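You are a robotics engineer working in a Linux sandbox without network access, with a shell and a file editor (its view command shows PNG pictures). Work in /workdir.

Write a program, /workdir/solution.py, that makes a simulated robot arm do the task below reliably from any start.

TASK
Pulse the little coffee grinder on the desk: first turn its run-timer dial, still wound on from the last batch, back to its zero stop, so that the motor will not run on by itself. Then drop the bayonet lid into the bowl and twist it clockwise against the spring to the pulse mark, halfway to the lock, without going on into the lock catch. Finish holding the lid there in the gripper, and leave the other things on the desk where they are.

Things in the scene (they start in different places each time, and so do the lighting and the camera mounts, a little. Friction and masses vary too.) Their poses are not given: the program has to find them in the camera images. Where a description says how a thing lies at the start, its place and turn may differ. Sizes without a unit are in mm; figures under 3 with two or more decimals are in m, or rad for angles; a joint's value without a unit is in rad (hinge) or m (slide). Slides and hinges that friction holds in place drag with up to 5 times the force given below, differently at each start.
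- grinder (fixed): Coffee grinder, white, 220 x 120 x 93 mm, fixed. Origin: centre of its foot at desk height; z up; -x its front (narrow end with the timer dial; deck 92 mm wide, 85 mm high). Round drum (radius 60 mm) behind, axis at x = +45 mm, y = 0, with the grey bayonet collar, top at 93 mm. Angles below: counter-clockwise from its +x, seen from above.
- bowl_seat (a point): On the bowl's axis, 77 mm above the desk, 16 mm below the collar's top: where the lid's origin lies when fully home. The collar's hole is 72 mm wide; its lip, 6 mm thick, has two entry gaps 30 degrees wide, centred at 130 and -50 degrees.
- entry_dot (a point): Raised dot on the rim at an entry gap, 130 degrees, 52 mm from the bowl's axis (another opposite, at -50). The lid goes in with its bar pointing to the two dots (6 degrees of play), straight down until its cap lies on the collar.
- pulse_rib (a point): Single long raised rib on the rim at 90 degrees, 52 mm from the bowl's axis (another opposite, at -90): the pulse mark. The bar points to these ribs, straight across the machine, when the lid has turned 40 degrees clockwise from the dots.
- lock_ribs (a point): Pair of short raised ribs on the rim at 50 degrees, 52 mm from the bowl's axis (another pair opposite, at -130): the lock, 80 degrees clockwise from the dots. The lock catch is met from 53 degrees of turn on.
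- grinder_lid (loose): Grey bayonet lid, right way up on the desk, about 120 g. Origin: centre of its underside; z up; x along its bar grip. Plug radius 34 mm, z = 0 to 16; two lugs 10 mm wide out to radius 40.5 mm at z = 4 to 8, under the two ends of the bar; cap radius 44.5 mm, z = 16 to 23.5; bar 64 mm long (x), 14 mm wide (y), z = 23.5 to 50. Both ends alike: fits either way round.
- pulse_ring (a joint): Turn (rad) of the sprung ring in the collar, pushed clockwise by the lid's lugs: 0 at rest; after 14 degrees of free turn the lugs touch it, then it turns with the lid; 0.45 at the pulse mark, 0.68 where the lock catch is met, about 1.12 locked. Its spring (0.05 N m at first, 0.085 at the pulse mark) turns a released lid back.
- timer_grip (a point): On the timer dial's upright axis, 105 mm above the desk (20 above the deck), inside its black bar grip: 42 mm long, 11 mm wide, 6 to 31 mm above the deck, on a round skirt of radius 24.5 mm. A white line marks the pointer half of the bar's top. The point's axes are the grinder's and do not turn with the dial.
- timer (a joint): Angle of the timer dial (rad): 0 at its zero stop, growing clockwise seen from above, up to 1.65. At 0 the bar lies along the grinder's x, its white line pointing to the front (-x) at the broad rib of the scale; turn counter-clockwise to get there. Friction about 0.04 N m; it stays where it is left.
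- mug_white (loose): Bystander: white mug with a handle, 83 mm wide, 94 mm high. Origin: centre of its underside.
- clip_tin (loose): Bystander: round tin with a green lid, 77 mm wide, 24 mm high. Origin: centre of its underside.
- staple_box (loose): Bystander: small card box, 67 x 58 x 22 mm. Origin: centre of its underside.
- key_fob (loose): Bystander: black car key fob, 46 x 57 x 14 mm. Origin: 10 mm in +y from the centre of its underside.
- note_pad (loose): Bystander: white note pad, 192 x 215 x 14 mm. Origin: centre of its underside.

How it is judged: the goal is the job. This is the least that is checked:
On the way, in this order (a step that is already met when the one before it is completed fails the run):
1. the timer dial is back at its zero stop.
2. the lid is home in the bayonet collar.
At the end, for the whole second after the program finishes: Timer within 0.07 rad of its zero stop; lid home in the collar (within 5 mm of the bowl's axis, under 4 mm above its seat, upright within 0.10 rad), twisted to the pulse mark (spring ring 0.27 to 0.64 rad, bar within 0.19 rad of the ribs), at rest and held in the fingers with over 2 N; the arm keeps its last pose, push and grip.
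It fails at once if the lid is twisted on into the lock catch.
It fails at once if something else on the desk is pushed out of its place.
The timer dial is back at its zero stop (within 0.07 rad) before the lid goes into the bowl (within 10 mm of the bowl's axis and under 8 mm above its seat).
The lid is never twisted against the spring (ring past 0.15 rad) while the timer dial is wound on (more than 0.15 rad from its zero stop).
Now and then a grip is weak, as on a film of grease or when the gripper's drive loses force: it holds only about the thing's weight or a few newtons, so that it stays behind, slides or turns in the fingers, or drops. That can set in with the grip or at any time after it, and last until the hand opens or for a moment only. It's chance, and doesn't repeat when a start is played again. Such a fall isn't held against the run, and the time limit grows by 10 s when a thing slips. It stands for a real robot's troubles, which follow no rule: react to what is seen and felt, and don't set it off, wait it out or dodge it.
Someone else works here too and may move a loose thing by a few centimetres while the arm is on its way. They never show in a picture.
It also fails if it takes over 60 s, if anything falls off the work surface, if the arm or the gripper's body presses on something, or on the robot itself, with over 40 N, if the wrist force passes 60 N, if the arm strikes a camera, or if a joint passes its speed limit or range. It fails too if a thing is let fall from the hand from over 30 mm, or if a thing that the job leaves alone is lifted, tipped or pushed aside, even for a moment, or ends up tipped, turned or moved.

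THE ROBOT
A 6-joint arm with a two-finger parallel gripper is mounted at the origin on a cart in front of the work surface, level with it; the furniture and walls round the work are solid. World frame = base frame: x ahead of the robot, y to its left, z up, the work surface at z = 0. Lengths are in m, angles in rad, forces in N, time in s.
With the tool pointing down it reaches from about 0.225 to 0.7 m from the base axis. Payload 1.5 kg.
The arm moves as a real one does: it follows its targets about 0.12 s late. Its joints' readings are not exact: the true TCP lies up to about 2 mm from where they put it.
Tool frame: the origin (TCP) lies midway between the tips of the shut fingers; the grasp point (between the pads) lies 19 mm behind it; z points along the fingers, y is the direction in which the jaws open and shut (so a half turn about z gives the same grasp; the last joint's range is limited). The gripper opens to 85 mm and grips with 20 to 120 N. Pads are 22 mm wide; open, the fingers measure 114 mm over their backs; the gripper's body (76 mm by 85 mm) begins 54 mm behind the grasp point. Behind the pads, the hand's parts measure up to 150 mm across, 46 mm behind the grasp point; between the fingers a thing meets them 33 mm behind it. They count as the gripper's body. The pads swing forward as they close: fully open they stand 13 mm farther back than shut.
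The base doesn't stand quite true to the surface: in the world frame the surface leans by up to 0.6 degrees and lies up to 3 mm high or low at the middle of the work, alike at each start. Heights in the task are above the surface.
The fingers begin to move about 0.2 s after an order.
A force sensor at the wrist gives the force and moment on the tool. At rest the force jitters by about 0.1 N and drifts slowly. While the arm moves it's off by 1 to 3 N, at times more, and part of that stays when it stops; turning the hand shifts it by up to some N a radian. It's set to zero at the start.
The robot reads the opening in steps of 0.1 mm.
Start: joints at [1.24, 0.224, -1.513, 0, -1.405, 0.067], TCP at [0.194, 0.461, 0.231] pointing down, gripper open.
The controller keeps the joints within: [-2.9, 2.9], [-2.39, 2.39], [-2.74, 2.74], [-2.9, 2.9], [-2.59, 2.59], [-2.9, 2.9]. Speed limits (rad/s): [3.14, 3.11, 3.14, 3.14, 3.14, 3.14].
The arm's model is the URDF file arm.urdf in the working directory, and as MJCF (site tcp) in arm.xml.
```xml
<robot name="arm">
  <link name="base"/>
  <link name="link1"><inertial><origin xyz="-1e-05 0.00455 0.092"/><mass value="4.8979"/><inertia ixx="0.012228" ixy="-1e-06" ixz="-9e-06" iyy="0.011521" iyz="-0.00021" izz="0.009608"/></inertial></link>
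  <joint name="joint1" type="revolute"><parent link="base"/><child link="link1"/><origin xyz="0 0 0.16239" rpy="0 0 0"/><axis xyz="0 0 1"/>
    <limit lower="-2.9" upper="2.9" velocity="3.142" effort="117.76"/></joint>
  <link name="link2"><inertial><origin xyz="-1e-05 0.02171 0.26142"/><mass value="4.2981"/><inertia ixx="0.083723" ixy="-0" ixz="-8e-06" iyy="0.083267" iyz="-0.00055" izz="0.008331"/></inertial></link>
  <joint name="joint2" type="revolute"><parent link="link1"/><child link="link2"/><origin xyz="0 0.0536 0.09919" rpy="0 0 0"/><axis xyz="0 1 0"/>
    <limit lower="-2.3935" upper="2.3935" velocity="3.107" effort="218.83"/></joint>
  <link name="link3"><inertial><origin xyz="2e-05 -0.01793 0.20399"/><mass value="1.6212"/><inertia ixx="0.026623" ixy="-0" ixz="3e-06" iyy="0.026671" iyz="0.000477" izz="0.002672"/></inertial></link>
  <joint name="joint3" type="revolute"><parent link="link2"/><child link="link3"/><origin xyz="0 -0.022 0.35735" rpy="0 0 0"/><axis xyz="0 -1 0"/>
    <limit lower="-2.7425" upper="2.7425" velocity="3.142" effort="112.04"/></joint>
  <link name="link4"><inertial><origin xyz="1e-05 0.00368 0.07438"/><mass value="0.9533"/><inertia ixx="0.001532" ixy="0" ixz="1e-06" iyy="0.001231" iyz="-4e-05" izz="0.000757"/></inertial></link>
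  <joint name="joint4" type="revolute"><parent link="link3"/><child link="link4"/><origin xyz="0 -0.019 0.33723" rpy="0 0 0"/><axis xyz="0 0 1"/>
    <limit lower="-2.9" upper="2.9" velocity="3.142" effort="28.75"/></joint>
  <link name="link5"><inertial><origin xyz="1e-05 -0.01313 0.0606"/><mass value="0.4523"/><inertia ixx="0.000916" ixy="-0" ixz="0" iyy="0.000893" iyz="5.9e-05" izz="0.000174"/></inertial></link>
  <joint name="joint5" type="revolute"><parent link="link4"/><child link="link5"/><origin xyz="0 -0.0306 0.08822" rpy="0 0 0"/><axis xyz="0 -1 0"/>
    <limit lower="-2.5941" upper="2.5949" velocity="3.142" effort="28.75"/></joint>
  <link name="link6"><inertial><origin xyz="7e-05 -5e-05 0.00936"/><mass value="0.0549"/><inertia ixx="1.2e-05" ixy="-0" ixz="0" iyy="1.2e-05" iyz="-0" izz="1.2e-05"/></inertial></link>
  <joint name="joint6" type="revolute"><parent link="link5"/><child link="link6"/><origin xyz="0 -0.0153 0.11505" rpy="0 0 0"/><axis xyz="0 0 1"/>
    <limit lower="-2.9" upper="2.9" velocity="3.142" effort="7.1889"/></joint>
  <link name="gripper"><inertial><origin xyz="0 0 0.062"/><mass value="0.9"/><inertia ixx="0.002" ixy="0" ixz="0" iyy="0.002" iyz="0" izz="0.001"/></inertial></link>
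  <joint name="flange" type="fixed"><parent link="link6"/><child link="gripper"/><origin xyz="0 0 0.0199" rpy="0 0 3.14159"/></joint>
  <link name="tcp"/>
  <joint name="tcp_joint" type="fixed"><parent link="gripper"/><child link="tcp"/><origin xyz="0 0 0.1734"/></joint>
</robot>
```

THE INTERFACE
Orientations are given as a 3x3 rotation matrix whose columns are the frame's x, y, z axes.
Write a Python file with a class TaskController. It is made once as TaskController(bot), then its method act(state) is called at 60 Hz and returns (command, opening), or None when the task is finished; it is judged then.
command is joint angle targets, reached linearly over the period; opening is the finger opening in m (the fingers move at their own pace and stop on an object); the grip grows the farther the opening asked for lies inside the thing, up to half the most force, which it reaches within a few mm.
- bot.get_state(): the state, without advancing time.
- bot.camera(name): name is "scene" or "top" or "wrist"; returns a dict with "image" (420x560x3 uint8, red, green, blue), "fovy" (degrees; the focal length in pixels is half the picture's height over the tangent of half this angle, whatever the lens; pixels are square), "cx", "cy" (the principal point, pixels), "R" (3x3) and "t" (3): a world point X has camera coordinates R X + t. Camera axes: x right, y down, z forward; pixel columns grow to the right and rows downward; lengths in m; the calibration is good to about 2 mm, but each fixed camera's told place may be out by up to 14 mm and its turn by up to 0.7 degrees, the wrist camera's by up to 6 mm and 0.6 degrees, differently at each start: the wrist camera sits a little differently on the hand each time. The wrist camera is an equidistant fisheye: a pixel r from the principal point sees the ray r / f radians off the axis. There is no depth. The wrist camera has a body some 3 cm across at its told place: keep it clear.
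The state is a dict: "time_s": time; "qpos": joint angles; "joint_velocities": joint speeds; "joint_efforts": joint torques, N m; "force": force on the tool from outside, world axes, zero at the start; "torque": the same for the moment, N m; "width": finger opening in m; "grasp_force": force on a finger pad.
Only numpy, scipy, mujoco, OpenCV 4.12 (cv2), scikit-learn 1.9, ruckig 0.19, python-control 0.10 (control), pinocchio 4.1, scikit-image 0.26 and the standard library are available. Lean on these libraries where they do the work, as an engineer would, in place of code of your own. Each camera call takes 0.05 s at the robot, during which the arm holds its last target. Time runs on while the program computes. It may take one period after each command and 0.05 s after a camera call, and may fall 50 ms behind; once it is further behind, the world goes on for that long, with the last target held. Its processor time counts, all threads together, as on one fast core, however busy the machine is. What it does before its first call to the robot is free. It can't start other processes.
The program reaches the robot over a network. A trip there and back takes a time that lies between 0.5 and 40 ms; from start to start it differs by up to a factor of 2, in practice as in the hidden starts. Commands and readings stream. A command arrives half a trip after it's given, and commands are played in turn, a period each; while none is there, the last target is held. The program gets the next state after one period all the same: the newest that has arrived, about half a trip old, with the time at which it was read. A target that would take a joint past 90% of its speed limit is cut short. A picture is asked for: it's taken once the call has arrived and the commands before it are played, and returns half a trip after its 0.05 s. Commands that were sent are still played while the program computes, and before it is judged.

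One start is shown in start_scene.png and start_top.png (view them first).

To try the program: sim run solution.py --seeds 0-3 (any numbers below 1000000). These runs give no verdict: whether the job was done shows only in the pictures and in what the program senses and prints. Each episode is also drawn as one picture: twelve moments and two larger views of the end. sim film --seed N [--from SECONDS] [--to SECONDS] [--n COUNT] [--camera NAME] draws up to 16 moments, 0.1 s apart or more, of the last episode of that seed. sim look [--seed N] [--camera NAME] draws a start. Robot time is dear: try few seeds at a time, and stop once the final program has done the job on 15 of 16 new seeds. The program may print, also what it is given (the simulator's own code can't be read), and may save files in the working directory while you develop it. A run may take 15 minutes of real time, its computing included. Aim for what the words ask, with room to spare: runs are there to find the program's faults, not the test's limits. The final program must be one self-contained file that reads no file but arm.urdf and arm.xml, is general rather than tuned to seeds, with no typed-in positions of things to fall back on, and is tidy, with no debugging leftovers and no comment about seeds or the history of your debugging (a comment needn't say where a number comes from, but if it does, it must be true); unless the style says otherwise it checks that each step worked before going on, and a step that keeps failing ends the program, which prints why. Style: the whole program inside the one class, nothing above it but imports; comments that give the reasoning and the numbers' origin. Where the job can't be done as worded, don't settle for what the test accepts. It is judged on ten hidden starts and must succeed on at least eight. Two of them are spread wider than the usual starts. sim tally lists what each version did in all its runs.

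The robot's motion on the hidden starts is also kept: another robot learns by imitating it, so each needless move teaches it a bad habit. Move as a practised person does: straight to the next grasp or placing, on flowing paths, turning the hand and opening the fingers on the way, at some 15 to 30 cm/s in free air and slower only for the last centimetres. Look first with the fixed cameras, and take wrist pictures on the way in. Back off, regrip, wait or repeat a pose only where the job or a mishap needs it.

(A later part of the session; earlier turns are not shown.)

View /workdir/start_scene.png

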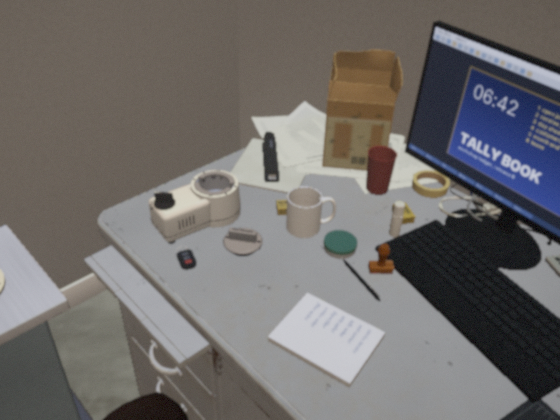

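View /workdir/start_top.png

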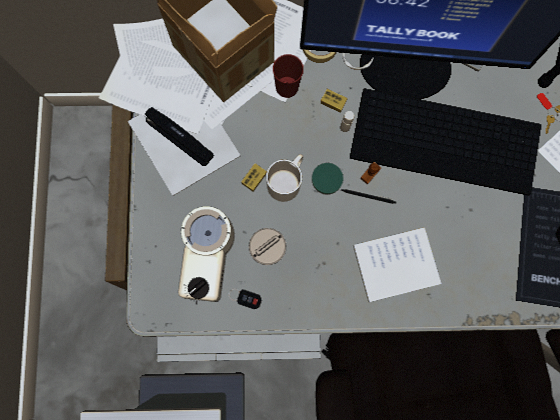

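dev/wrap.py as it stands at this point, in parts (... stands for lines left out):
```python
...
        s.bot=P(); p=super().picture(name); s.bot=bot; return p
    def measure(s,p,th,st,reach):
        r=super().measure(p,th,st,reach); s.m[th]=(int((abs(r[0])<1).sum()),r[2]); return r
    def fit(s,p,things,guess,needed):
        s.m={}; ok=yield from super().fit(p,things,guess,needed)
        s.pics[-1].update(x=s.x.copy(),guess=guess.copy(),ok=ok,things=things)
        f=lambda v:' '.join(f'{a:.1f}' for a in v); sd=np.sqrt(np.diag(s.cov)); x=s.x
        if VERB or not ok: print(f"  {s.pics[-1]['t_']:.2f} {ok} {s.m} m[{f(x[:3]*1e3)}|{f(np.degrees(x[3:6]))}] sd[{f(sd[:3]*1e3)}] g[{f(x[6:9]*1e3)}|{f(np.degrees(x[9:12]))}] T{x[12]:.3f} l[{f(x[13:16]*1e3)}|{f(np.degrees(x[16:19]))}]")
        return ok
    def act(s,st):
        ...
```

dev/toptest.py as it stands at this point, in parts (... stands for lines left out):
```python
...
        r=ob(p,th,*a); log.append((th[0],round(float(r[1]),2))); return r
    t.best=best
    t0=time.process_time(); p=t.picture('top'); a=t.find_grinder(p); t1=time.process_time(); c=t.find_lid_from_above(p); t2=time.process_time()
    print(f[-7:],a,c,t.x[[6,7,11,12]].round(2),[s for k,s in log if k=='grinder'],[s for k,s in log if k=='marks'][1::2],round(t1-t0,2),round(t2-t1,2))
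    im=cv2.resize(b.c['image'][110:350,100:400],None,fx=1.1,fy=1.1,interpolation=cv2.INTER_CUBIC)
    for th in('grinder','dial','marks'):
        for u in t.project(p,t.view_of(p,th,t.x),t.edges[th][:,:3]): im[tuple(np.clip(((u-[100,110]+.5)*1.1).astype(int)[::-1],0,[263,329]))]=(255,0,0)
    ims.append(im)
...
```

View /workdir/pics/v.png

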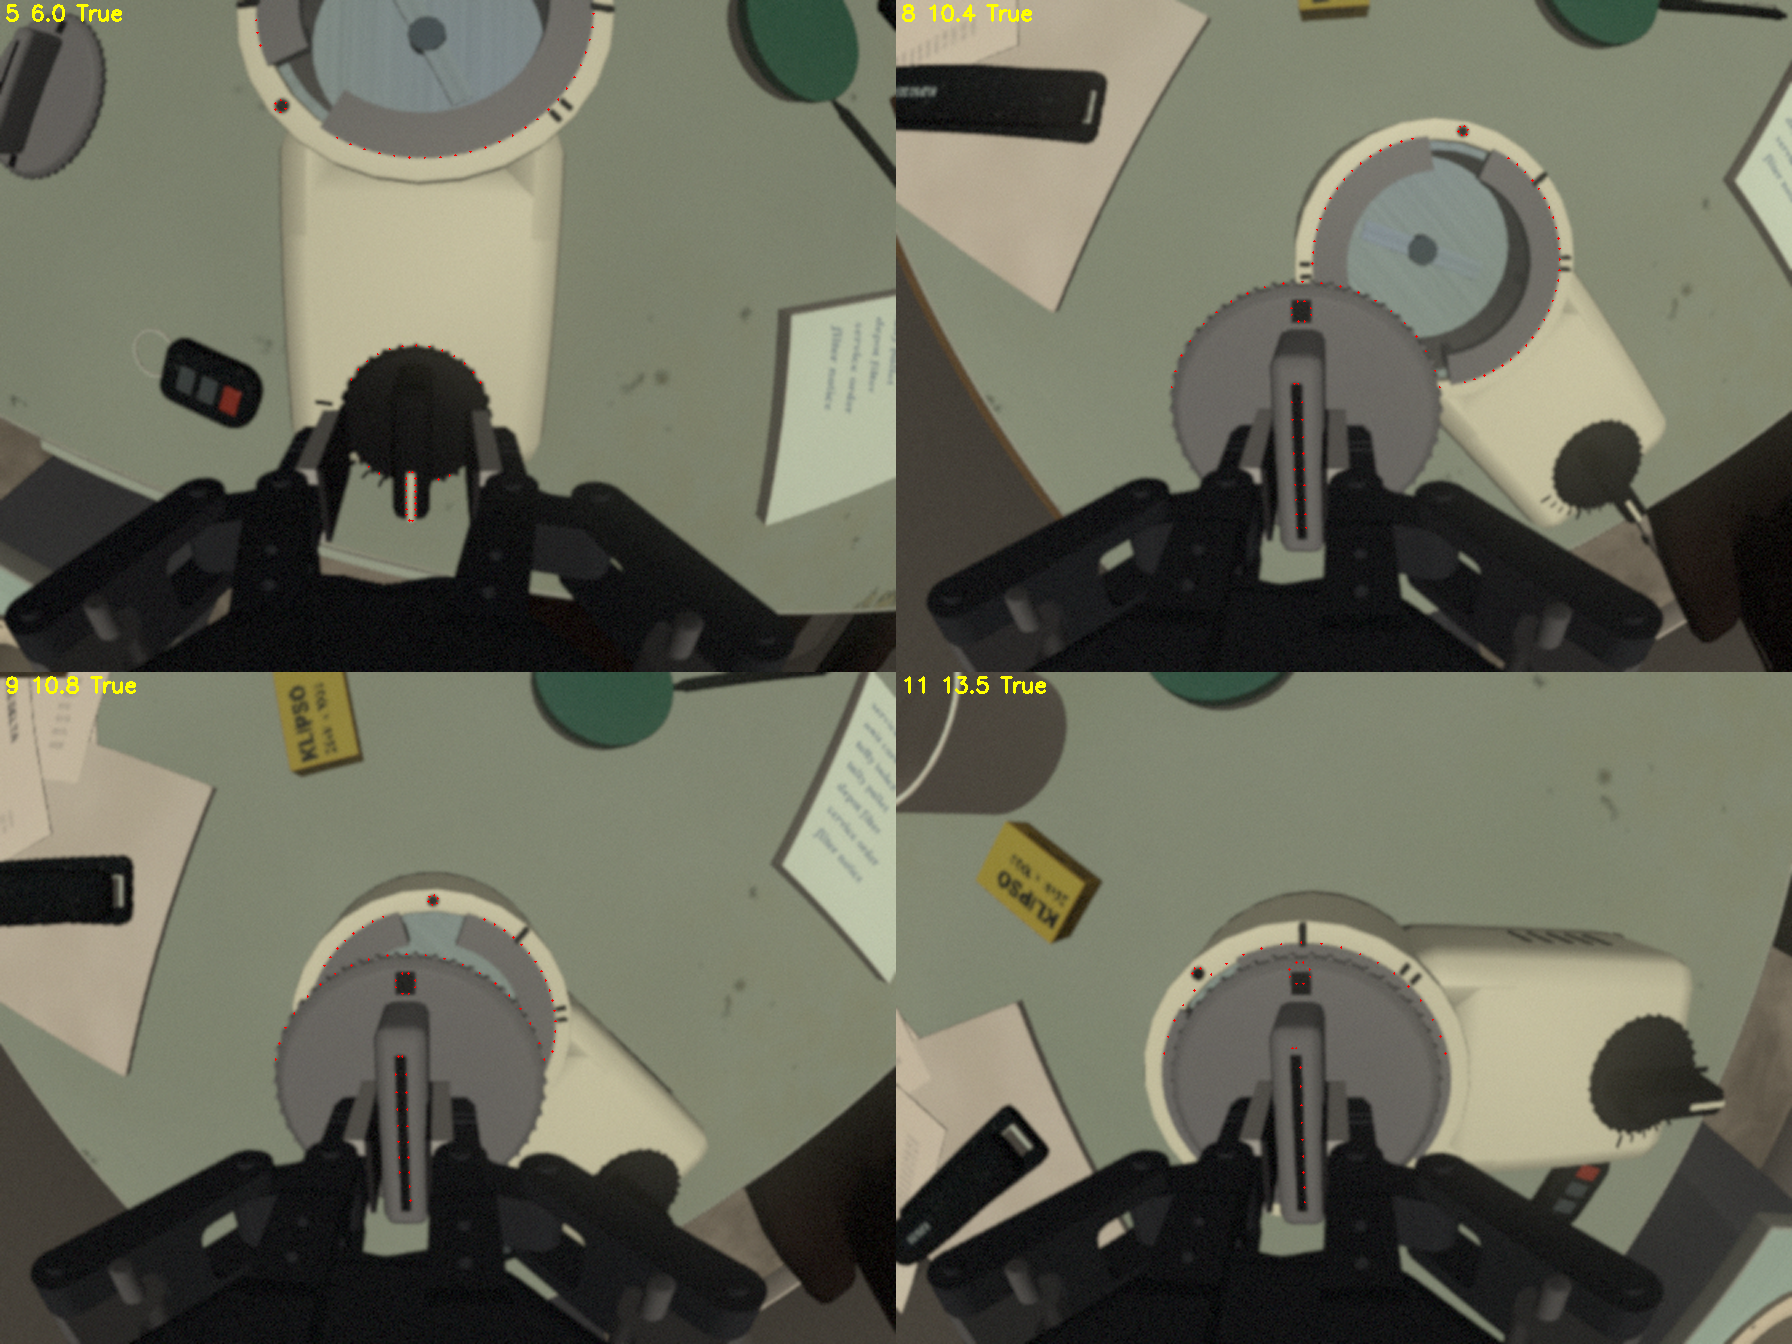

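```bash
cd /workdir; cat > dev/edit1.py <<'E'
s=open('solution.py').read()
def between(a,b,new):
    global s
    i=s.index(a); j=s.index(b,i); s=s[:i]+new+s[j:]
def rep(a,b):
    global s
    assert a in s,a
    s=s.replace(a,b)
between('    def zero_timer(','    # ------------------------------------------------------------------ motion','''    def zero_timer(self, attempt):
        if attempt == 0:
            # Sweep in over the dial.  The first picture may be too early to show it.
            hover = self.DIAL_BAR[3] + 0.045
            self.move(self.dial_pose(hover), self.FAST)
            yield from self.follow(0.55)
            if self.look_at_grinder():
                self.move(self.dial_pose(hover), self.FAST)
            yield from self.follow(0.25)
        else:
            yield from self.release(self.DIAL_BAR)
            yield from self.wait(0.15)
        if not self.look_at_grinder():
            yield from self.rise(self.TRAVEL + 0.04)
            raise self.Mishap("the dial is not seen clearly")
        yield from self.descend(self.dial_pose(self.DIAL_GRIP), self.NEAR)
        yield from self.grip(self.DIAL_BAR)

        # Aim a little past zero: the pads give that much, and the dial surely meets its stop.
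        start = self.goal[5]
        self.move(self.goal + [0, 0, 0, 0, 0, self.x[self.TIMER] + 0.025], self.NEAR, turn_rate=1.4)
        while self.strokes or self.goal[5] - self.hand[5] > 0.015:
            self.watch_grip(self.DIAL_BAR)
            self.comply()
            if self.wrench[5] < -0.4:       # twice the stiffest dial's drag: this is the stop
                self.halt(back=5)
                break
            yield
        self.x[self.TIMER] -= self.hand[5] - start

        yield from self.release(self.DIAL_BAR)
        self.move(np.r_[self.goal[:2], self.TRAVEL, self.goal[3:]], self.FAST)
        yield from self.wait(0.08)      # by now the opening fingers show the white line
        if not self.look_at_grinder():
            raise self.Mishap("the dial cannot be read")
        if abs(self.x[self.TIMER]) > 0.04:      # 0.07 is allowed
            raise self.Mishap(f"the dial still reads {self.x[self.TIMER]:.2f} rad")

    def dial_pose(self, height):
        """Hand pose on the dial's axis with the pads along the bar."""
        timer = self.x[self.TIMER]
        pose = self.pose_of(self.frame(self.x[self.GRINDER])
                            @ self.frame([self.DIAL_X, 0, height, 0, 0, -timer]))
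        return self.half_turn(pose, np.arctan2(pose[1], pose[0]) - timer / 2, sweep=timer)

    def pulse(self, attempt):
        if attempt == 0:
            yield from self.reach_lid()
        else:
            yield from self.let_go()
            yield from self.recover_lid()
        yield from self.pick_lid()
        if not self.lid_in_bowl():
            yield from self.carry_lid()
            yield from self.seat_lid()
        yield from self.twist_lid()

    def reach_lid(self):
        """Arc over to the lid, looking at it late since someone may have moved it."""
        while self.command()[2] < self.DIAL_BAR[3]:
            yield
        self.move(self.lid_pose(self.goal[2]), self.FAST)
        for time_left in (0.4, 0):      # the hand itself may still hide it the first time
            yield from self.follow(time_left)
            if self.look_at_lid():
                return
        raise self.Mishap("the lid is not where it was")

    def lid_pose(self, height=None):
        """Hand pose that grips the lid's bar, or that stands over it at a given height."""
        pose = self.pose_of(self.lid_frame() @ self.frame([0, 0, self.LID_GRIP, 0, 0, 0]))
        if height is not None:
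            pose[2] = height
        # From afar, take the way round that turns the hand least between here and the bowl.
        near = self.goal[5]
        if np.linalg.norm(pose[:2] - self.goal[:2]) > 0.08:
            near = (near + self.x[self.GRINDER][5] + self.ENTRY) / 2
        return self.half_turn(pose, near, sweep=self.PULSE - self.ENTRY)

    def pick_lid(self):
        """Come down on the bar, with a last look just before the fingers pass its top."""
        for _ in range(self.TRIES):
            target = self.lid_pose()
            hover = min(self.goal[2], target[2] + 0.03)
            if np.linalg.norm(target[:2] - self.goal[:2]) > 0.03:
                self.move(self.lid_pose(self.goal[2]), self.FAST)
                yield from self.follow(0.35)
            yield from self.descend(self.lid_pose(hover), self.FAST, time_left=0.12)
            if not self.look_at_lid():
                raise self.Mishap("lost sight of the lid")
            shift = self.lid_pose() - target
            if np.linalg.norm(shift[:2]) < 0.006 and abs(shift[5]) < 0.15:
                break
        else:
            raise self.Mishap("the lid does not lie still")
        yield from self.descend(self.lid_pose(), self.NEAR)
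        self.source = self.goal.copy()
        # The jaws centre and square the bar; how it sits along the pads is left to the camera.
        self.reset(self.LID, [0, 0, -self.LID_GRIP, 0, 0, 0], [0.002, 0.0003, 0.001, 0.005, 0.007, 0.005])
        self.held = True
        yield from self.grip(self.LID_BAR)

    def bowl_pose(self, height):
        """Hand pose that holds the lid over the entry gaps, its underside at the given height."""
        lid = self.pose_of(self.frame(self.x[self.GRINDER]) @ self.frame([0, 0, height, 0, 0, self.ENTRY]))
        lid = self.half_turn(lid, self.goal[5], sweep=self.PULSE - self.ENTRY)
        return self.hand_for(self.frame(lid), lid[5])

    def hand_for(self, lid, near):
        """The hand pose that brings the held lid to a frame, with its yaw unwrapped near another."""
        pose = self.pose_of(lid @ np.linalg.inv(self.frame(self.x[self.LID])))
        pose[5] = near + self.wrap(pose[5] - near)
        return pose

    def carry_lid(self):
        """Lift, swing over and line up with the entry gaps in one arc, no higher than needed."""
        path = np.linspace(self.lid_in_grinder()[:2], [0, 0], 20)
        over_dial = np.linalg.norm(path - [self.DIAL_X, 0], axis=1).min() < self.CAP_RADIUS + 0.04
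        height = (self.DIAL_BAR[3] if over_dial else self.COLLAR) + 0.022
        top = self.bowl_pose(height)[2]
        self.move(np.r_[self.goal[:2], top, self.goal[3:]], self.FAST)
        while self.command()[2] < top - 0.05:
            self.watch_grip(self.LID_BAR)
            yield
        if self.look_at_held_lid() > 0.003:
            raise self.Mishap("the lid is sliding in the fingers")
        # Swing off only once the lid is about to clear the collar and the mug, both 93 to 94 mm.
        while self.command()[2] < top - 0.035:
            self.watch_grip(self.LID_BAR)
            yield
        self.move(self.bowl_pose(height), self.FAST)
        yield from self.follow(0.2, self.watch_drop)
        self.look_at_held_lid()

    def seat_lid(self):
        """Lower the lid through the gaps until its cap is felt on the collar."""
        nudge = np.zeros(6)
        for attempt in range(self.TRIES):
            self.move(self.bowl_pose(self.COLLAR + 0.005) + nudge, self.NEAR)
            yield from self.follow(0 if attempt else 0.08, self.watch_drop)
            # Aim 8 mm deep, in case the lid slides up in the fingers before it is felt.
            yield from self.touch_down(self.bowl_pose(self.SEAT - 0.008) + nudge)
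            moment = self.wrench[3:5]
            self.look_at_held_lid()
            if self.lid_in_bowl():
                return
            print(f"{self.state['time_s']:.1f} s: the lid caught on the lip")
            # The moment tells on which side the plug landed on the lip: step away from it.
            nudge[:2] += 0.0012 * np.array([moment[1], -moment[0]]) / max(np.linalg.norm(moment), 0.05)
        raise self.Mishap("the lid does not go into the collar")

    def twist_lid(self):
        self.watch_grip(self.LID_BAR)
        self.turn_lid_to(self.PULSE)
        while self.strokes or abs(self.goal[5] - self.hand[5]) > 0.01:
            self.watch_grip(self.LID_BAR)
            self.comply()
            if self.wrench[5] > 0.6:        # spring and friction stay near 0.15 N m
                self.halt(back=5)
                raise self.Mishap("the lid jams in the collar")
            yield
        self.look_at_held_lid()
        if not self.grip_is_firm(self.LID_BAR):
            raise self.Mishap("the grip has gone weak")
        lid = self.lid_in_grinder()
        error = self.wrap(2 * (lid[5] - self.PULSE)) / 2
        if abs(error) > 0.08 or lid[2] > self.SEAT + 0.0035:    # 0.19 rad and 4 mm are allowed
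            raise self.Mishap("the lid is not home at the pulse mark")
        print(f"Done at {self.state['time_s']:.1f} s: timer {self.x[self.TIMER]:+.3f} rad, "
              f"bar {error:+.3f} rad from the ribs, lid {1000 * (lid[2] - self.SEAT):+.1f} mm above its seat, "
              f"twist {self.wrench[5]:.2f} N m, grip {self.state['grasp_force']:.0f} N")

    def turn_lid_to(self, angle):
        """Turn the lid in the bowl about its own axis, which a slip may have taken off the hand's."""
        turn = self.wrap(2 * (angle - self.lid_in_grinder()[5])) / 2
        lid = self.frame(self.goal) @ self.frame(self.x[self.LID]) @ self.frame([0, 0, 0, 0, 0, turn])
        self.move(self.hand_for(lid, self.goal[5]), self.NEAR, turn_rate=0.9)

    # ------------------------------------------------------------------ mishaps

    def let_go(self):
        """Open the hand for a fresh grip, having first set down a lid that is still in it."""
        if not self.held:
            return
        if self.holds(self.LID_BAR) and self.lid_in_bowl():
            # Its lugs may be under the lip, so never lift it: go back with the spring, to
            # just short of the 14 degrees at which the lugs meet the ring.
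            rest = self.ENTRY - np.radians(12)
            if self.wrap(2 * (rest - self.lid_in_grinder()[5])) > 0:
                self.turn_lid_to(rest)
                yield from self.follow(0, self.comply)
        elif self.holds(self.LID_BAR):
            yield from self.put_back()
        self.reset(self.LID, self.lid_in_grinder(), 0.05)
        self.held = False
        yield from self.release(self.LID_BAR)

    def put_back(self):
        """Set the lid down where it was picked up; it may hang lower in the fingers by now."""
        if np.linalg.norm(self.goal[:2] - self.source[:2]) > 0.01:
            yield from self.rise(self.TRAVEL + self.LID_GRIP)
            self.move(np.r_[self.source[:2], self.goal[2], self.source[3:]], self.FAST)
            yield from self.follow(0.3)
        if self.goal[2] > self.source[2] + 0.02:
            self.move(self.source + [0, 0, 0.02, 0, 0, 0], self.FAST)
            yield from self.follow(0)
        if self.goal[2] > self.source[2] + 0.001:
            with suppress(self.Mishap):     # if it drops these last millimetres, it is down too
                yield from self.touch_down(self.source)

    def recover_lid(self):
        """Find the lid again: from where the hand is, from higher up, then with the top camera."""
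        yield from self.wait(0.25)      # for the fingers to open and the lid to come to rest
        if not self.look_at_lid(anywhere=True):
            yield from self.rise(self.TRAVEL + 0.07)
            yield from self.follow(0)
            if not (self.look_at_lid(anywhere=True) or self.find_lid_from_above(self.picture("top"))):
                raise self.Mishap("no upright lid in sight")
        target = self.lid_pose()
        distance = np.linalg.norm(target[:2] - self.goal[:2])
        if distance > 0.03:
            yield from self.rise(max(self.TRAVEL, target[2] + 0.035))
            self.move(self.lid_pose(self.goal[2]), self.FAST)
            yield from self.follow(0.3)
        elif distance > 0.008 or abs(target[5] - self.goal[5]) > 0.5:
            yield from self.rise(target[2] + 0.035)

    def lid_frame(self):
        carrier = self.hand if self.held else self.x[self.GRINDER]
        return self.frame(carrier) @ self.frame(self.x[self.LID])

    def lid_in_grinder(self):
        return self.pose_of(np.linalg.inv(self.frame(self.x[self.GRINDER])) @ self.lid_frame())

    def lid_in_bowl(self):
        """A lid whose lugs or plug rest on the lip stands 12 mm or more above its seat."""
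        lid = self.lid_in_grinder()
        return np.linalg.norm(lid[:2]) < 0.008 and lid[2] < self.SEAT + 0.006

    # ------------------------------------------------------------------ touch

    def grip(self, bar):
        self.tare()
        self.opening = 2 * bar[1] - self.SQUEEZE
        deadline = self.state["time_s"] + 0.9       # closing takes about 0.45 s
        while not self.grip_is_firm(bar):
            if self.state["time_s"] > deadline:
                raise self.Mishap(f"no firm grip ({1000 * self.state['width']:.1f} mm, "
                                  f"{self.state['grasp_force']:.0f} N)")
            self.comply()
            yield
        self.weak_ticks = 0

    def release(self, bar):
        self.opening = self.OPENING
        deadline = self.state["time_s"] + 1.5
        while self.state["width"] < 2 * bar[1] + 0.006 or self.state["grasp_force"] > 5:
            if self.state["time_s"] > deadline:
                raise self.Failure("the fingers do not open")
            yield

    def holds(self, bar):
        """Squeezed pads read 1.5 mm under the bar's width; empty ones close the whole squeeze."""
        return self.state["width"] > 2 * bar[1] - 0.004

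    def grip_is_firm(self, bar):
        """A bar that turns in the fingers prises them apart, by 2 mm for every 5 degrees."""
        return (self.holds(bar) and self.state["width"] < 2 * bar[1] + 0.001
                and self.state["grasp_force"] > 20)

    def watch_grip(self, bar):
        self.weak_ticks = 0 if self.grip_is_firm(bar) else self.weak_ticks + 1
        if not self.holds(bar):
            raise self.Mishap("the bar slid out of the fingers")
        if self.weak_ticks > 3:
            raise self.Mishap("the grip has gone weak")

    def watch_drop(self):
        """Once under way, the bowl is the nearest place to rest a weakly held lid, so go on."""
        if not self.holds(self.LID_BAR):
            raise self.Mishap("the lid dropped")

    def descend(self, target, speed, time_left=0):
        """Lower the open fingers, and back off if they meet anything."""
        self.tare()
        self.move(target, speed)
        while self.time_left() > time_left:
            if np.linalg.norm(self.wrench[:3]) > 12:    # well over the sensor's error in motion
                self.halt(back=2)
                yield from self.rise(self.goal[2] + 0.03)
                raise self.Mishap("the fingers touched something")
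            yield

    def touch_down(self, target):
        """Lower the held lid slowly until it bears on something."""
        self.move(target, self.CREEP)
        yield from self.wait(0.15)      # the last stroke's braking would spoil the tare
        self.tare()
        while self.strokes and self.wrench[2] < 5:
            self.watch_drop()
            self.comply()
            yield
        if self.strokes:
            self.halt(back=2)

    def tare(self):
        self.bias = np.mean(self.wrenches, axis=0)
        self.wrench = np.zeros(6)

    def comply(self):
        """Give way to force, so that a small error in an axis does not load the wrist.

        The dead band covers the sensor's own error and keeps a light push on the lid.  The
        hand yields about 5 N/mm sideways and is stiffer upwards; the gains stay stable with
        the arm's lag.
        """
        band = np.array([3, 3, 6])
        excess = self.wrench[:3] - np.clip(self.wrench[:3], -band, band)
        self.goal[:3] += np.clip(excess * [0.0005, 0.0005, 0.0002], -0.012, 0.012) * self.PERIOD

''')
between('    def halt(','    def wait(','''    def halt(self, back=None):
        """Stop here.  Along the axis of a contact, take back the target's lead over the arm too."""
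        self.goal = self.command()
        self.strokes = []
        if back is not None:
            self.goal[back] = self.hand[back]

    def time_left(self):
        return max((s.profile.duration - s.time for s in self.strokes), default=0)

    def follow(self, time_left, watch=lambda: None):
        """Go on until the strokes have only so long to run."""
        while self.time_left() > time_left:
            watch()
            yield

    def rise(self, height):
        if height > self.goal[2]:
            self.move(np.r_[self.goal[:2], height, self.goal[3:]], self.FAST)
            yield from self.follow(0.15)

''')
rep(', time=0.0, keep=False',', time=0.0')
rep('from itertools','from contextlib import suppress\nfrom itertools')
between('    def look_at_grinder(','    def find_grinder(','''    def look_at_grinder(self):
        """Update the grinder's pose and the timer's angle from a wrist picture."""
        picture = self.picture("wrist")
        gx, gy = self.GRINDER.start, self.GRINDER.start + 1
        grids = [np.arange(-0.008, 0.009, 0.002)]
        if self.cov[gx, gx] > 0.01 ** 2:        # so far only the top camera has seen it
            grids.insert(0, np.arange(-0.044, 0.045, 0.004))
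        guess = self.x
        for grid in grids:
            guess, _ = self.best(picture, ["collar", "skirt"], self.vary(guess, {gx: grid, gy: grid}), 2)
        angles = np.arange(-0.2, 1.8, 0.04) - guess[self.TIMER]
        guess, _ = self.best(picture, ["pointer"], self.vary(guess, {self.TIMER: angles}))
        self.reset(self.TIMER, self.x[self.TIMER], 0.5)
        return self.fit(picture, guess, needed=["skirt", "pointer"], helping=["collar"])

    def look_at_lid(self, anywhere=False):
        """Find the loose lid afresh in a wrist picture; after a mishap it may lie on the grinder."""
        picture = self.picture("wrist")
        if anywhere:
            supports, reach = [0, self.SEAT, self.COLLAR - 0.003], 0.16
        else:
            supports, reach = [self.x[self.LID][2]], 0.08
        guess, score = max((self.search_lid(picture, self.lid_frame()[:2, 3], reach, height, 2)
                            for height in supports), key=lambda found: found[1])
        before = self.x.copy(), self.cov.copy()
        free = 1.0 if guess[self.LID][2] > 0.03 else 0.02       # on the desk it lies flat
        self.reset(self.LID, guess[self.LID], [0.01, 0.01, 0.01 * free, 0.15 * free, 0.15 * free, 0.2])
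        if score > 0.45 and self.fit(picture, self.x, needed=["marks"], helping=["cap"]):
            return True
        self.x, self.cov = before
        return False

    def look_at_held_lid(self):
        """See the lid in the fingers and the collar beyond it; returns how far the lid has slid."""
        picture = self.picture("wrist")
        place = [self.LID.start, self.LID.start + 2]
        before = self.x[place]
        states = self.vary(self.x, dict(zip(place, (np.arange(-0.008, 0.0081, 0.001),
                                                    np.arange(-0.016, 0.0101, 0.001)))))
        guess, score = self.best(picture, ["marks"], states)
        if score < self.best(picture, ["marks"], self.x[None])[1] + 0.04:
            guess = self.x      # no clearly better match: it has not slid
        else:
            self.cov[place, place] += 0.005 ** 2
            self.cov[self.LID.start + 4, self.LID.start + 4] += 0.03 ** 2
        if not self.fit(picture, guess, needed=["marks"], helping=["cap", "collar"]):
            raise self.Mishap("the lid is not seen square in the fingers")
        return np.linalg.norm(self.x[place] - before)

''')
rep('["grinder", "skirt", "deck"]','["collar", "skirt", "deck"]')
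rep('self.best(picture, ["dial"], self.vary(guess, {self.TIMER: np.arange(0, 1.7','self.best(picture, ["pointer"], self.vary(guess, {self.TIMER: np.arange(0, 1.7')
rep('0, np.zeros(1), 5)','0, 5)'); rep('reach, height, tilts, count):','reach, height, count):')
rep('''        grid = np.array([0, -0.002, 0.002])
''','''        grid = np.array([0, -0.002, 0.002])
        tilts = [0, -0.12, 0.12, -0.24, 0.24] if height > 0.03 else [0]
''')
rep('        grinder = ring(','        collar = ring('); rep('grinder += ring','collar += ring')
rep('dial = skirt + stripe(','pointer = stripe('); rep('lid = marks + ring(','cap = ring(')
rep('''        return {name: np.array(rows) * scale
                for name, rows in dict(grinder=grinder, deck=deck, skirt=skirt, dial=dial, marks=marks, lid=lid).items()}''','''        parts = dict(collar=collar, deck=deck, skirt=skirt, pointer=pointer, marks=marks, cap=cap)
        return {name: np.array(rows) * scale for name, rows in parts.items()}''')
rep('thing in ("lid", "marks")','thing in self.ON_LID'); rep('thing in ("dial", "skirt")','thing in self.ON_DIAL')
rep('if thing != "grinder":','if thing != "collar":'); rep('if thing == "dial" else','if thing in self.ON_DIAL else'); rep('view_of(picture, "lid", state)','view_of(picture, "cap", state)')
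rep('(x > -0.04))','(x > -0.05))')
rep('''slice(13, 19)
''','''slice(13, 19)
    ON_DIAL, ON_LID = ("skirt", "pointer"), ("marks", "cap")
''')
rep('def fit(self, picture, things, guess, needed):','def fit(self, picture, guess, needed, helping):')
rep('for thing in things]\n            offsets','for thing in needed + helping]\n            offsets')
rep('''            state += step
            yield
        for thing, (offsets, jacobian, count) in zip(things, results):
            matched = np.sum(np.abs(offsets - jacobian @ step) < 1)
            if thing in needed and matched < max(15, 0.45 * count):''','''            state += step
        for offsets, jacobian, count in results[:len(needed)]:
            if np.sum(np.abs(offsets - jacobian @ step) < 1) < max(8, 0.6 * count):''')
rep('0.28, 0.12, 0.022','0.28, 0.12, 0.025')
open('solution.py','w').write(s)
s=open('dev/wrap.py').read()
rep('def fit(s,p,things,guess,needed):','def fit(s,p,guess,needed,helping):'); rep('ok=yield from super().fit(p,things,guess,needed)','ok=super().fit(p,guess,needed,helping); things=needed+helping')
rep("{ok} {s.m}","{ok} {' '.join(f'{k[:3]}{a}/{b}' for k,(a,b) in s.m.items())}")
open('dev/wrap.py','w').write(s)
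E
python dev/edit1.py; sed -i "s/'grinder','dial','marks'/'collar','skirt','pointer','marks'/; s/k=='grinder'/k=='collar'/" dev/toptest.py; sim run dev/wrap.py --seeds 2-5; python dev/plot.py
```

View /workdir/pics/v.png

```text
seed 2: ran (15.83 s, 0.06 s of it while the program computed)
  peaks (forces smoothed over 0.04 s; joint_speed as a share of its limit): {'wrist_N': 30.74, 'joint_speed': 0.44}; upsets: ['grinder_lid was moved 19 mm at 8.0 s']
  printed:
    /workdir/data/run_1799219766816238577.pkl
      2.01 True ski31/32 poi16/18 col0/0 m[0.3 -0.5 2.5|-0.1 -0.0 -0.0] sd[3.0 2.9 2.1] g[555.3 -46.4 -1.9|0.1 -0.0 -13.5] T1.173 l[71.6 -296.4 0.0|0.0 0.0 40.0]
      2.38 True ski29/32 poi16/18 col40/54 m[4.3 3.1 2.3|-0.2 -0.2 0.0] sd[1.6 1.6 2.0] g[560.4 -48.2 -0.6|-0.1 -0.4 -14.5] T1.160 l[71.6 -296.4 0.0|0.0 0.0 40.0]
      5.25 False ski10/14 poi16/18 col32/35 m[4.3 3.1 2.3|-0.2 -0.2 0.0] sd[1.6 1.6 2.0] g[560.4 -48.2 -0.6|-0.1 -0.4 -14.5] T-0.012 l[71.6 -296.4 0.0|0.0 0.0 40.0]
    5.2 s, turning the timer to zero: the dial cannot be read
      5.46 True ski14/18 poi18/18 col31/34 m[1.0 0.8 1.8|-0.1 -0.2 0.2] sd[0.9 0.9 1.9] g[555.8 -45.6 0.2|-0.1 -0.0 -13.9] T-0.033 l[71.6 -296.4 0.0|0.0 0.0 40.0]
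      6.58 True ski12/15 poi18/18 col32/33 m[1.1 0.8 1.8|-0.1 -0.2 0.2] sd[0.9 0.9 1.9] g[555.7 -45.7 0.5|-0.2 0.1 -13.9] T-0.015 l[71.6 -296.4 0.0|0.0 0.0 40.0]
      8.17 True mar30/30 cap44/44 m[0.4 0.3 1.4|-0.3 -0.0 0.2] sd[0.8 0.9 1.9] g[556.1 -46.3 0.7|-0.3 -0.2 -13.9] T-0.023 l[93.5 -299.7 0.0|-0.1 -0.0 40.3]
      8.88 True mar30/30 cap34/34 m[-0.1 0.5 1.4|-0.3 0.1 0.2] sd[0.8 0.9 1.9] g[556.3 -46.3 0.3|-0.2 -0.3 -13.9] T-0.023 l[92.3 -298.8 -0.0|-0.1 -0.1 40.1]
      10.33 True mar30/30 cap21/21 col0/0 m[0.9 0.9 0.7|-0.3 0.0 0.2] sd[0.5 0.7 0.9] g[556.4 -45.5 -0.5|-0.3 -0.2 -13.8] T-0.023 l[-0.3 -0.2 -30.3|0.0 -0.0 -0.1]
      11.82 True mar30/30 cap19/21 col40/40 m[0.8 1.5 0.9|-0.3 0.1 0.2] sd[0.5 0.6 0.9] g[558.2 -46.4 -0.9|-0.3 -0.3 -13.8] T-0.022 l[0.4 -0.2 -30.5|0.0 -0.1 -0.1]
      13.25 True mar30/30 cap21/21 col32/36 m[0.8 1.8 0.9|-0.2 0.1 0.2] sd[0.4 0.6 0.9] g[558.6 -47.2 -1.2|-0.3 -0.2 -13.9] T-0.021 l[0.6 -0.2 -30.3|0.0 -0.2 -0.1]
      14.47 True mar30/30 cap17/21 col30/32 m[0.8 2.1 1.0|-0.2 0.1 0.2] sd[0.4 0.6 0.9] g[557.8 -47.2 -1.2|-0.3 -0.2 -13.9] T-0.020 l[0.9 -0.2 -30.2|-0.0 -0.2 -0.1]
    Done at 14.5 s: timer -0.020 rad, bar +0.010 rad from the ribs, lid +0.8 mm above its seat, twist 0.25 N m, grip 63 N
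seed 3: stopped at 23.08 s: the force at the wrist passed 60 N (23.08 s, 0.08 s of it while the program computed)
  peaks (forces smoothed over 0.04 s; joint_speed as a share of its limit): {'wrist_N': 61.37, 'joint_speed': 0.51}; upsets: ['grinder_lid was moved 25 mm at 2.3 s']
  printed:
    /workdir/data/run_1799219766892495791.pkl
      3.03 True ski28/28 poi18/18 col4/4 m[-0.2 0.8 -2.0|-0.0 -0.1 -0.0] sd[3.0 2.9 2.1] g[586.7 -296.6 1.5|0.1 -0.0 3.2] T0.782 l[-39.9 166.7 0.0|0.0 0.0 137.0]
      3.39 True ski31/32 poi18/18 col48/51 m[0.7 0.4 -2.2|0.1 -0.1 -0.1] sd[2.4 2.4 2.0] g[586.4 -295.7 1.7|-0.0 -0.1 3.1] T0.775 l[-39.9 166.7 0.0|0.0 0.0 137.0]
      6.02 True ski13/15 poi18/18 col28/32 m[1.0 -1.2 -2.7|-0.2 -0.3 -0.2] sd[1.0 1.0 1.9] g[585.4 -295.9 1.9|-0.2 0.1 3.2] T0.003 l[-39.9 166.7 0.0|0.0 0.0 137.0]
      6.96 True mar24/24 cap32/32 m[1.2 -1.2 -2.6|-0.1 -0.3 -0.2] sd[1.0 1.0 1.9] g[585.3 -296.0 1.7|-0.4 0.1 3.2] T0.000 l[-53.5 187.3 -0.0|0.0 -0.0 137.3]
      7.69 True mar30/30 cap31/31 m[1.2 -1.1 -2.6|-0.1 -0.3 -0.2] sd[0.9 1.0 1.9] g[585.3 -296.0 1.7|-0.4 0.1 3.2] T-0.000 l[-52.8 187.3 -0.0|0.0 0.0 137.6]
      9.14 True mar28/30 cap17/21 col10/12 m[1.1 -1.1 -3.7|-0.2 -0.3 -0.3] sd[0.5 0.9 1.8] g[586.1 -296.8 0.9|-0.4 0.1 3.0] T-0.002 l[-0.1 -0.1 -23.7|0.1 2.8 -0.1]
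    9.1 s, bringing the lid to the pulse mark: the lid is sliding in the fingers
      11.29 True mar28/30 cap24/24 m[1.1 -1.1 -3.8|-0.2 -0.3 -0.3] sd[0.5 0.9 1.8] g[586.1 -296.7 1.0|-0.4 0.1 3.0] T-0.002 l[-54.1 187.9 0.0|-0.0 0.0 137.5]
      11.37 True mar28/30 cap24/24 m[1.1 -1.1 -3.7|-0.2 -0.3 -0.3] sd[0.5 0.9 1.8] g[586.1 -296.7 1.0|-0.4 0.1 3.0] T-0.002 l[-54.2 187.9 0.0|0.0 0.0 137.4]
      12.46 True mar28/30 cap17/21 col10/11 m[1.2 -0.9 -4.6|-0.2 -0.3 -0.3] sd[0.5 0.9 1.7] g[586.2 -296.6 0.3|-0.5 0.1 3.1] T-0.002 l[-0.1 -0.0 -23.7|0.1 3.0 -0.1]
    12.5 s, bringing the lid to the pulse mark: the lid is sliding in the fingers
      14.60 True mar28/30 cap24/24 m[1.2 -0.9 -4.6|-0.2 -0.3 -0.3] sd[0.5 0.9 1.7] g[586.3 -296.6 0.3|-0.5 0.0 3.1] T-0.003 l[-54.4 188.3 -0.0|0.0 0.0 137.3]
      14.68 True mar28/30 cap23/23 m[1.2 -0.9 -4.6|-0.2 -0.3 -0.3] sd[0.5 0.9 1.7] g[586.3 -296.6 0.3|-0.5 0.0 3.1] T-0.003 l[-54.4 188.3 0.0|0.0 0.0 137.3]
      15.78 True mar28/30 cap17/21 col8/9 m[1.3 -0.8 -5.4|-0.3 -0.3 -0.3] sd[0.4 0.9 1.6] g[586.3 -296.5 -0.4|-0.5 0.0 3.1] T-0.003 l[-0.1 -0.0 -23.5|0.1 3.0 -0.1]
    15.8 s, bringing the lid to the pulse mark: the lid is sliding in the fingers
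      17.93 True mar28/30 cap23/23 m[1.3 -0.8 -5.4|-0.2 -0.3 -0.3] sd[0.4 0.9 1.6] g[586.3 -296.5 -0.4|-0.5 0.0 3.1] T-0.003 l[-54.6 188.5 -0.0|0.0 0.0 137.1]
      18.00 True mar28/30 cap23/23 m[1.3 -0.7 -5.4|-0.2 -0.3 -0.3] sd[0.4 0.9 1.6] g[586.3 -296.5 -0.5|-0.5 0.0 3.1] T-0.003 l[-54.6 188.5 -0.0|0.0 0.0 137.2]
      19.09 True mar28/30 cap21/21 col7/8 m[1.3 -0.8 -5.4|-0.3 -0.3 -0.3] sd[0.4 0.8 0.9] g[586.4 -296.4 -0.5|-0.5 0.0 3.1] T-0.003 l[0.2 0.0 -30.5|-0.1 0.0 -0.1]
      20.14 True mar26/30 cap18/21 col38/40 m[1.1 -1.0 -5.5|-0.3 -0.3 -0.3] sd[0.4 0.7 0.9] g[585.5 -296.8 -0.9|-0.5 -0.0 3.0] T-0.005 l[0.0 0.1 -28.2|-0.0 0.9 -0.2]
      21.48 True mar26/30 cap21/21 col31/35 m[1.1 -1.0 -5.5|-0.3 -0.3 -0.3] sd[0.3 0.7 0.9] g[585.5 -296.6 -1.0|-0.5 -0.0 3.0] T-0.005 l[-0.1 0.1 -28.9|0.0 0.9 -0.2]
      22.66 True mar29/30 cap16/20 col17/17 m[1.2 -0.9 -5.5|-0.3 -0.3 -0.3] sd[0.3 0.6 0.9] g[585.7 -296.8 -1.0|-0.5 -0.0 3.0] T-0.004 l[-0.1 0.0 -23.3|0.0 3.3 -0.2]
    22.7 s, bringing the lid to the pulse mark: the lid is not home at the pulse mark
seed 4: ran (14.15 s, 0.05 s of it while the program computed)
  peaks (forces smoothed over 0.04 s; joint_speed as a share of its limit): {'wrist_N': 24.73, 'joint_speed': 0.44}
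  printed:
    /workdir/data/run_1799219766818346728.pkl
      2.12 True ski28/28 poi18/18 col0/0 m[-0.1 -1.4 3.9|-0.1 -0.0 -0.0] sd[3.0 2.9 2.2] g[601.6 -81.7 -3.0|0.1 -0.1 -14.7] T1.070 l[92.8 -251.3 0.0|0.0 0.0 145.0]
      2.48 True ski31/32 poi17/18 col54/56 m[1.3 -3.6 2.4|0.0 -0.1 -0.2] sd[1.7 1.9 2.0] g[600.6 -77.2 -2.0|-0.2 -0.3 -13.8] T1.084 l[92.8 -251.3 0.0|0.0 0.0 145.0]
      5.30 True ski16/16 poi18/18 col29/31 m[0.1 -3.4 2.3|-0.2 -0.1 -0.4] sd[0.9 0.9 1.9] g[599.1 -79.3 -1.4|-0.4 -0.2 -14.0] T0.002 l[92.8 -251.3 0.0|0.0 0.0 145.0]
      6.79 True mar32/32 cap48/48 m[0.1 -3.4 2.3|-0.2 -0.1 -0.4] sd[0.9 0.9 1.9] g[599.2 -79.3 -1.3|-0.4 -0.2 -14.0] T0.001 l[91.9 -254.7 0.0|-0.0 0.0 144.9]
      7.50 True mar30/30 cap33/33 m[0.1 -3.5 2.2|-0.2 -0.1 -0.4] sd[0.9 0.9 1.9] g[599.2 -79.4 -1.2|-0.4 -0.2 -14.0] T0.001 l[91.6 -254.6 0.0|0.0 0.0 144.8]
      8.93 True mar30/30 cap21/21 col0/0 m[0.3 -3.3 2.1|-0.2 -0.1 -0.4] sd[0.6 0.7 0.9] g[599.3 -79.1 -1.3|-0.4 -0.2 -13.9] T0.001 l[-0.1 -0.1 -30.5|-0.0 -0.0 -0.1]
      10.28 True mar28/30 cap13/19 col0/0 m[0.6 -3.4 2.1|-0.2 -0.2 -0.4] sd[0.6 0.7 0.9] g[599.1 -79.0 -1.4|-0.5 -0.1 -13.9] T0.002 l[0.1 -0.1 -26.6|-0.1 1.0 -0.1]
      11.59 True mar30/30 cap21/21 col31/35 m[0.5 -3.5 2.1|-0.2 -0.1 -0.4] sd[0.6 0.7 0.9] g[599.0 -79.5 -2.1|-0.5 -0.2 -13.9] T0.001 l[-0.2 -0.1 -29.3|-0.1 0.4 -0.1]
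      12.78 True mar30/30 cap20/21 col28/30 m[0.4 -3.4 2.1|-0.3 -0.1 -0.4] sd[0.5 0.6 0.9] g[599.3 -79.8 -2.2|-0.5 -0.2 -13.9] T0.000 l[-0.1 -0.1 -29.7|-0.1 0.3 -0.1]
    Done at 12.8 s: timer +0.000 rad, bar +0.010 rad from the ribs, lid +2.0 mm above its seat, twist 0.21 N m, grip 62 N
seed 5: ran (16.41 s, 0.06 s of it while the program computed)
  peaks (forces smoothed over 0.04 s; joint_speed as a share of its limit): {'wrist_N': 17.99, 'joint_speed': 0.43}
  printed:
    /workdir/data/run_1799219766820390750.pkl
      3.27 True ski29/30 poi18/18 col24/25 m[-0.0 -0.2 0.5|0.1 -0.0 0.0] sd[3.0 2.9 2.1] g[559.5 -418.6 -0.4|-0.2 -0.1 -7.2] T1.397 l[-138.9 395.6 0.0|0.0 0.0 9.0]
      3.63 True ski32/32 poi18/18 col64/68 m[2.1 -2.1 -0.1|0.1 0.0 -0.2] sd[2.0 2.2 2.0] g[560.6 -416.5 -0.3|-0.2 -0.2 -7.3] T1.399 l[-138.9 395.6 0.0|0.0 0.0 9.0]
      6.71 True ski13/14 poi18/18 col27/31 m[1.7 -5.5 -1.3|-0.1 -0.0 -0.0] sd[0.7 0.8 1.9] g[559.7 -413.6 0.4|-0.3 -0.1 -7.1] T0.007 l[-138.9 395.6 0.0|0.0 0.0 9.0]
      8.40 True mar28/28 cap38/38 m[1.7 -5.4 -1.2|-0.1 -0.0 0.0] sd[0.7 0.8 1.9] g[559.7 -413.5 0.5|-0.3 -0.1 -7.1] T0.008 l[-147.1 394.2 0.0|-0.0 -0.0 9.9]
      9.12 True mar30/30 cap31/31 m[1.6 -5.5 -1.3|-0.1 -0.0 0.0] sd[0.6 0.8 1.9] g[559.7 -413.6 0.4|-0.3 -0.1 -7.1] T0.006 l[-147.0 394.6 -0.0|-0.1 0.0 10.1]
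      10.57 True mar29/30 cap21/21 col0/0 m[1.8 -5.4 -1.3|-0.1 -0.0 0.1] sd[0.5 0.6 0.9] g[559.8 -413.4 0.3|-0.3 -0.1 -7.1] T0.007 l[-0.0 -0.1 -30.5|0.0 -0.1 -0.1]
      12.44 True mar29/30 cap18/21 col36/39 m[1.8 -5.4 -1.2|-0.1 -0.0 0.1] sd[0.5 0.6 0.9] g[559.5 -413.9 -0.1|-0.3 -0.1 -7.1] T0.008 l[-0.1 -0.0 -30.5|0.0 -0.1 -0.2]
      13.85 True mar30/30 cap21/21 col30/36 m[1.8 -5.3 -1.2|-0.1 -0.0 0.1] sd[0.5 0.6 0.9] g[559.6 -413.7 -0.0|-0.3 -0.1 -7.1] T0.008 l[-0.1 -0.0 -30.5|-0.0 -0.2 -0.2]
      15.05 True mar30/30 cap20/21 col30/32 m[1.7 -5.4 -1.1|-0.1 -0.0 0.1] sd[0.5 0.6 0.9] g[559.9 -413.7 0.0|-0.3 -0.1 -7.1] T0.008 l[0.0 -0.1 -30.5|-0.0 -0.2 -0.1]
    Done at 15.1 s: timer +0.008 rad, bar +0.011 rad from the ribs, lid +1.0 mm above its seat, twist 0.20 N m, grip 63 N
seed 2 drawn, picture: /workdir/pics/film_9_2.png
seed 3 drawn, picture: /workdir/pics/film_9_3.png
seed 4 drawn, picture: /workdir/pics/film_9_4.png
seed 5 drawn, picture: /workdir/pics/film_9_5.png
4 run
```

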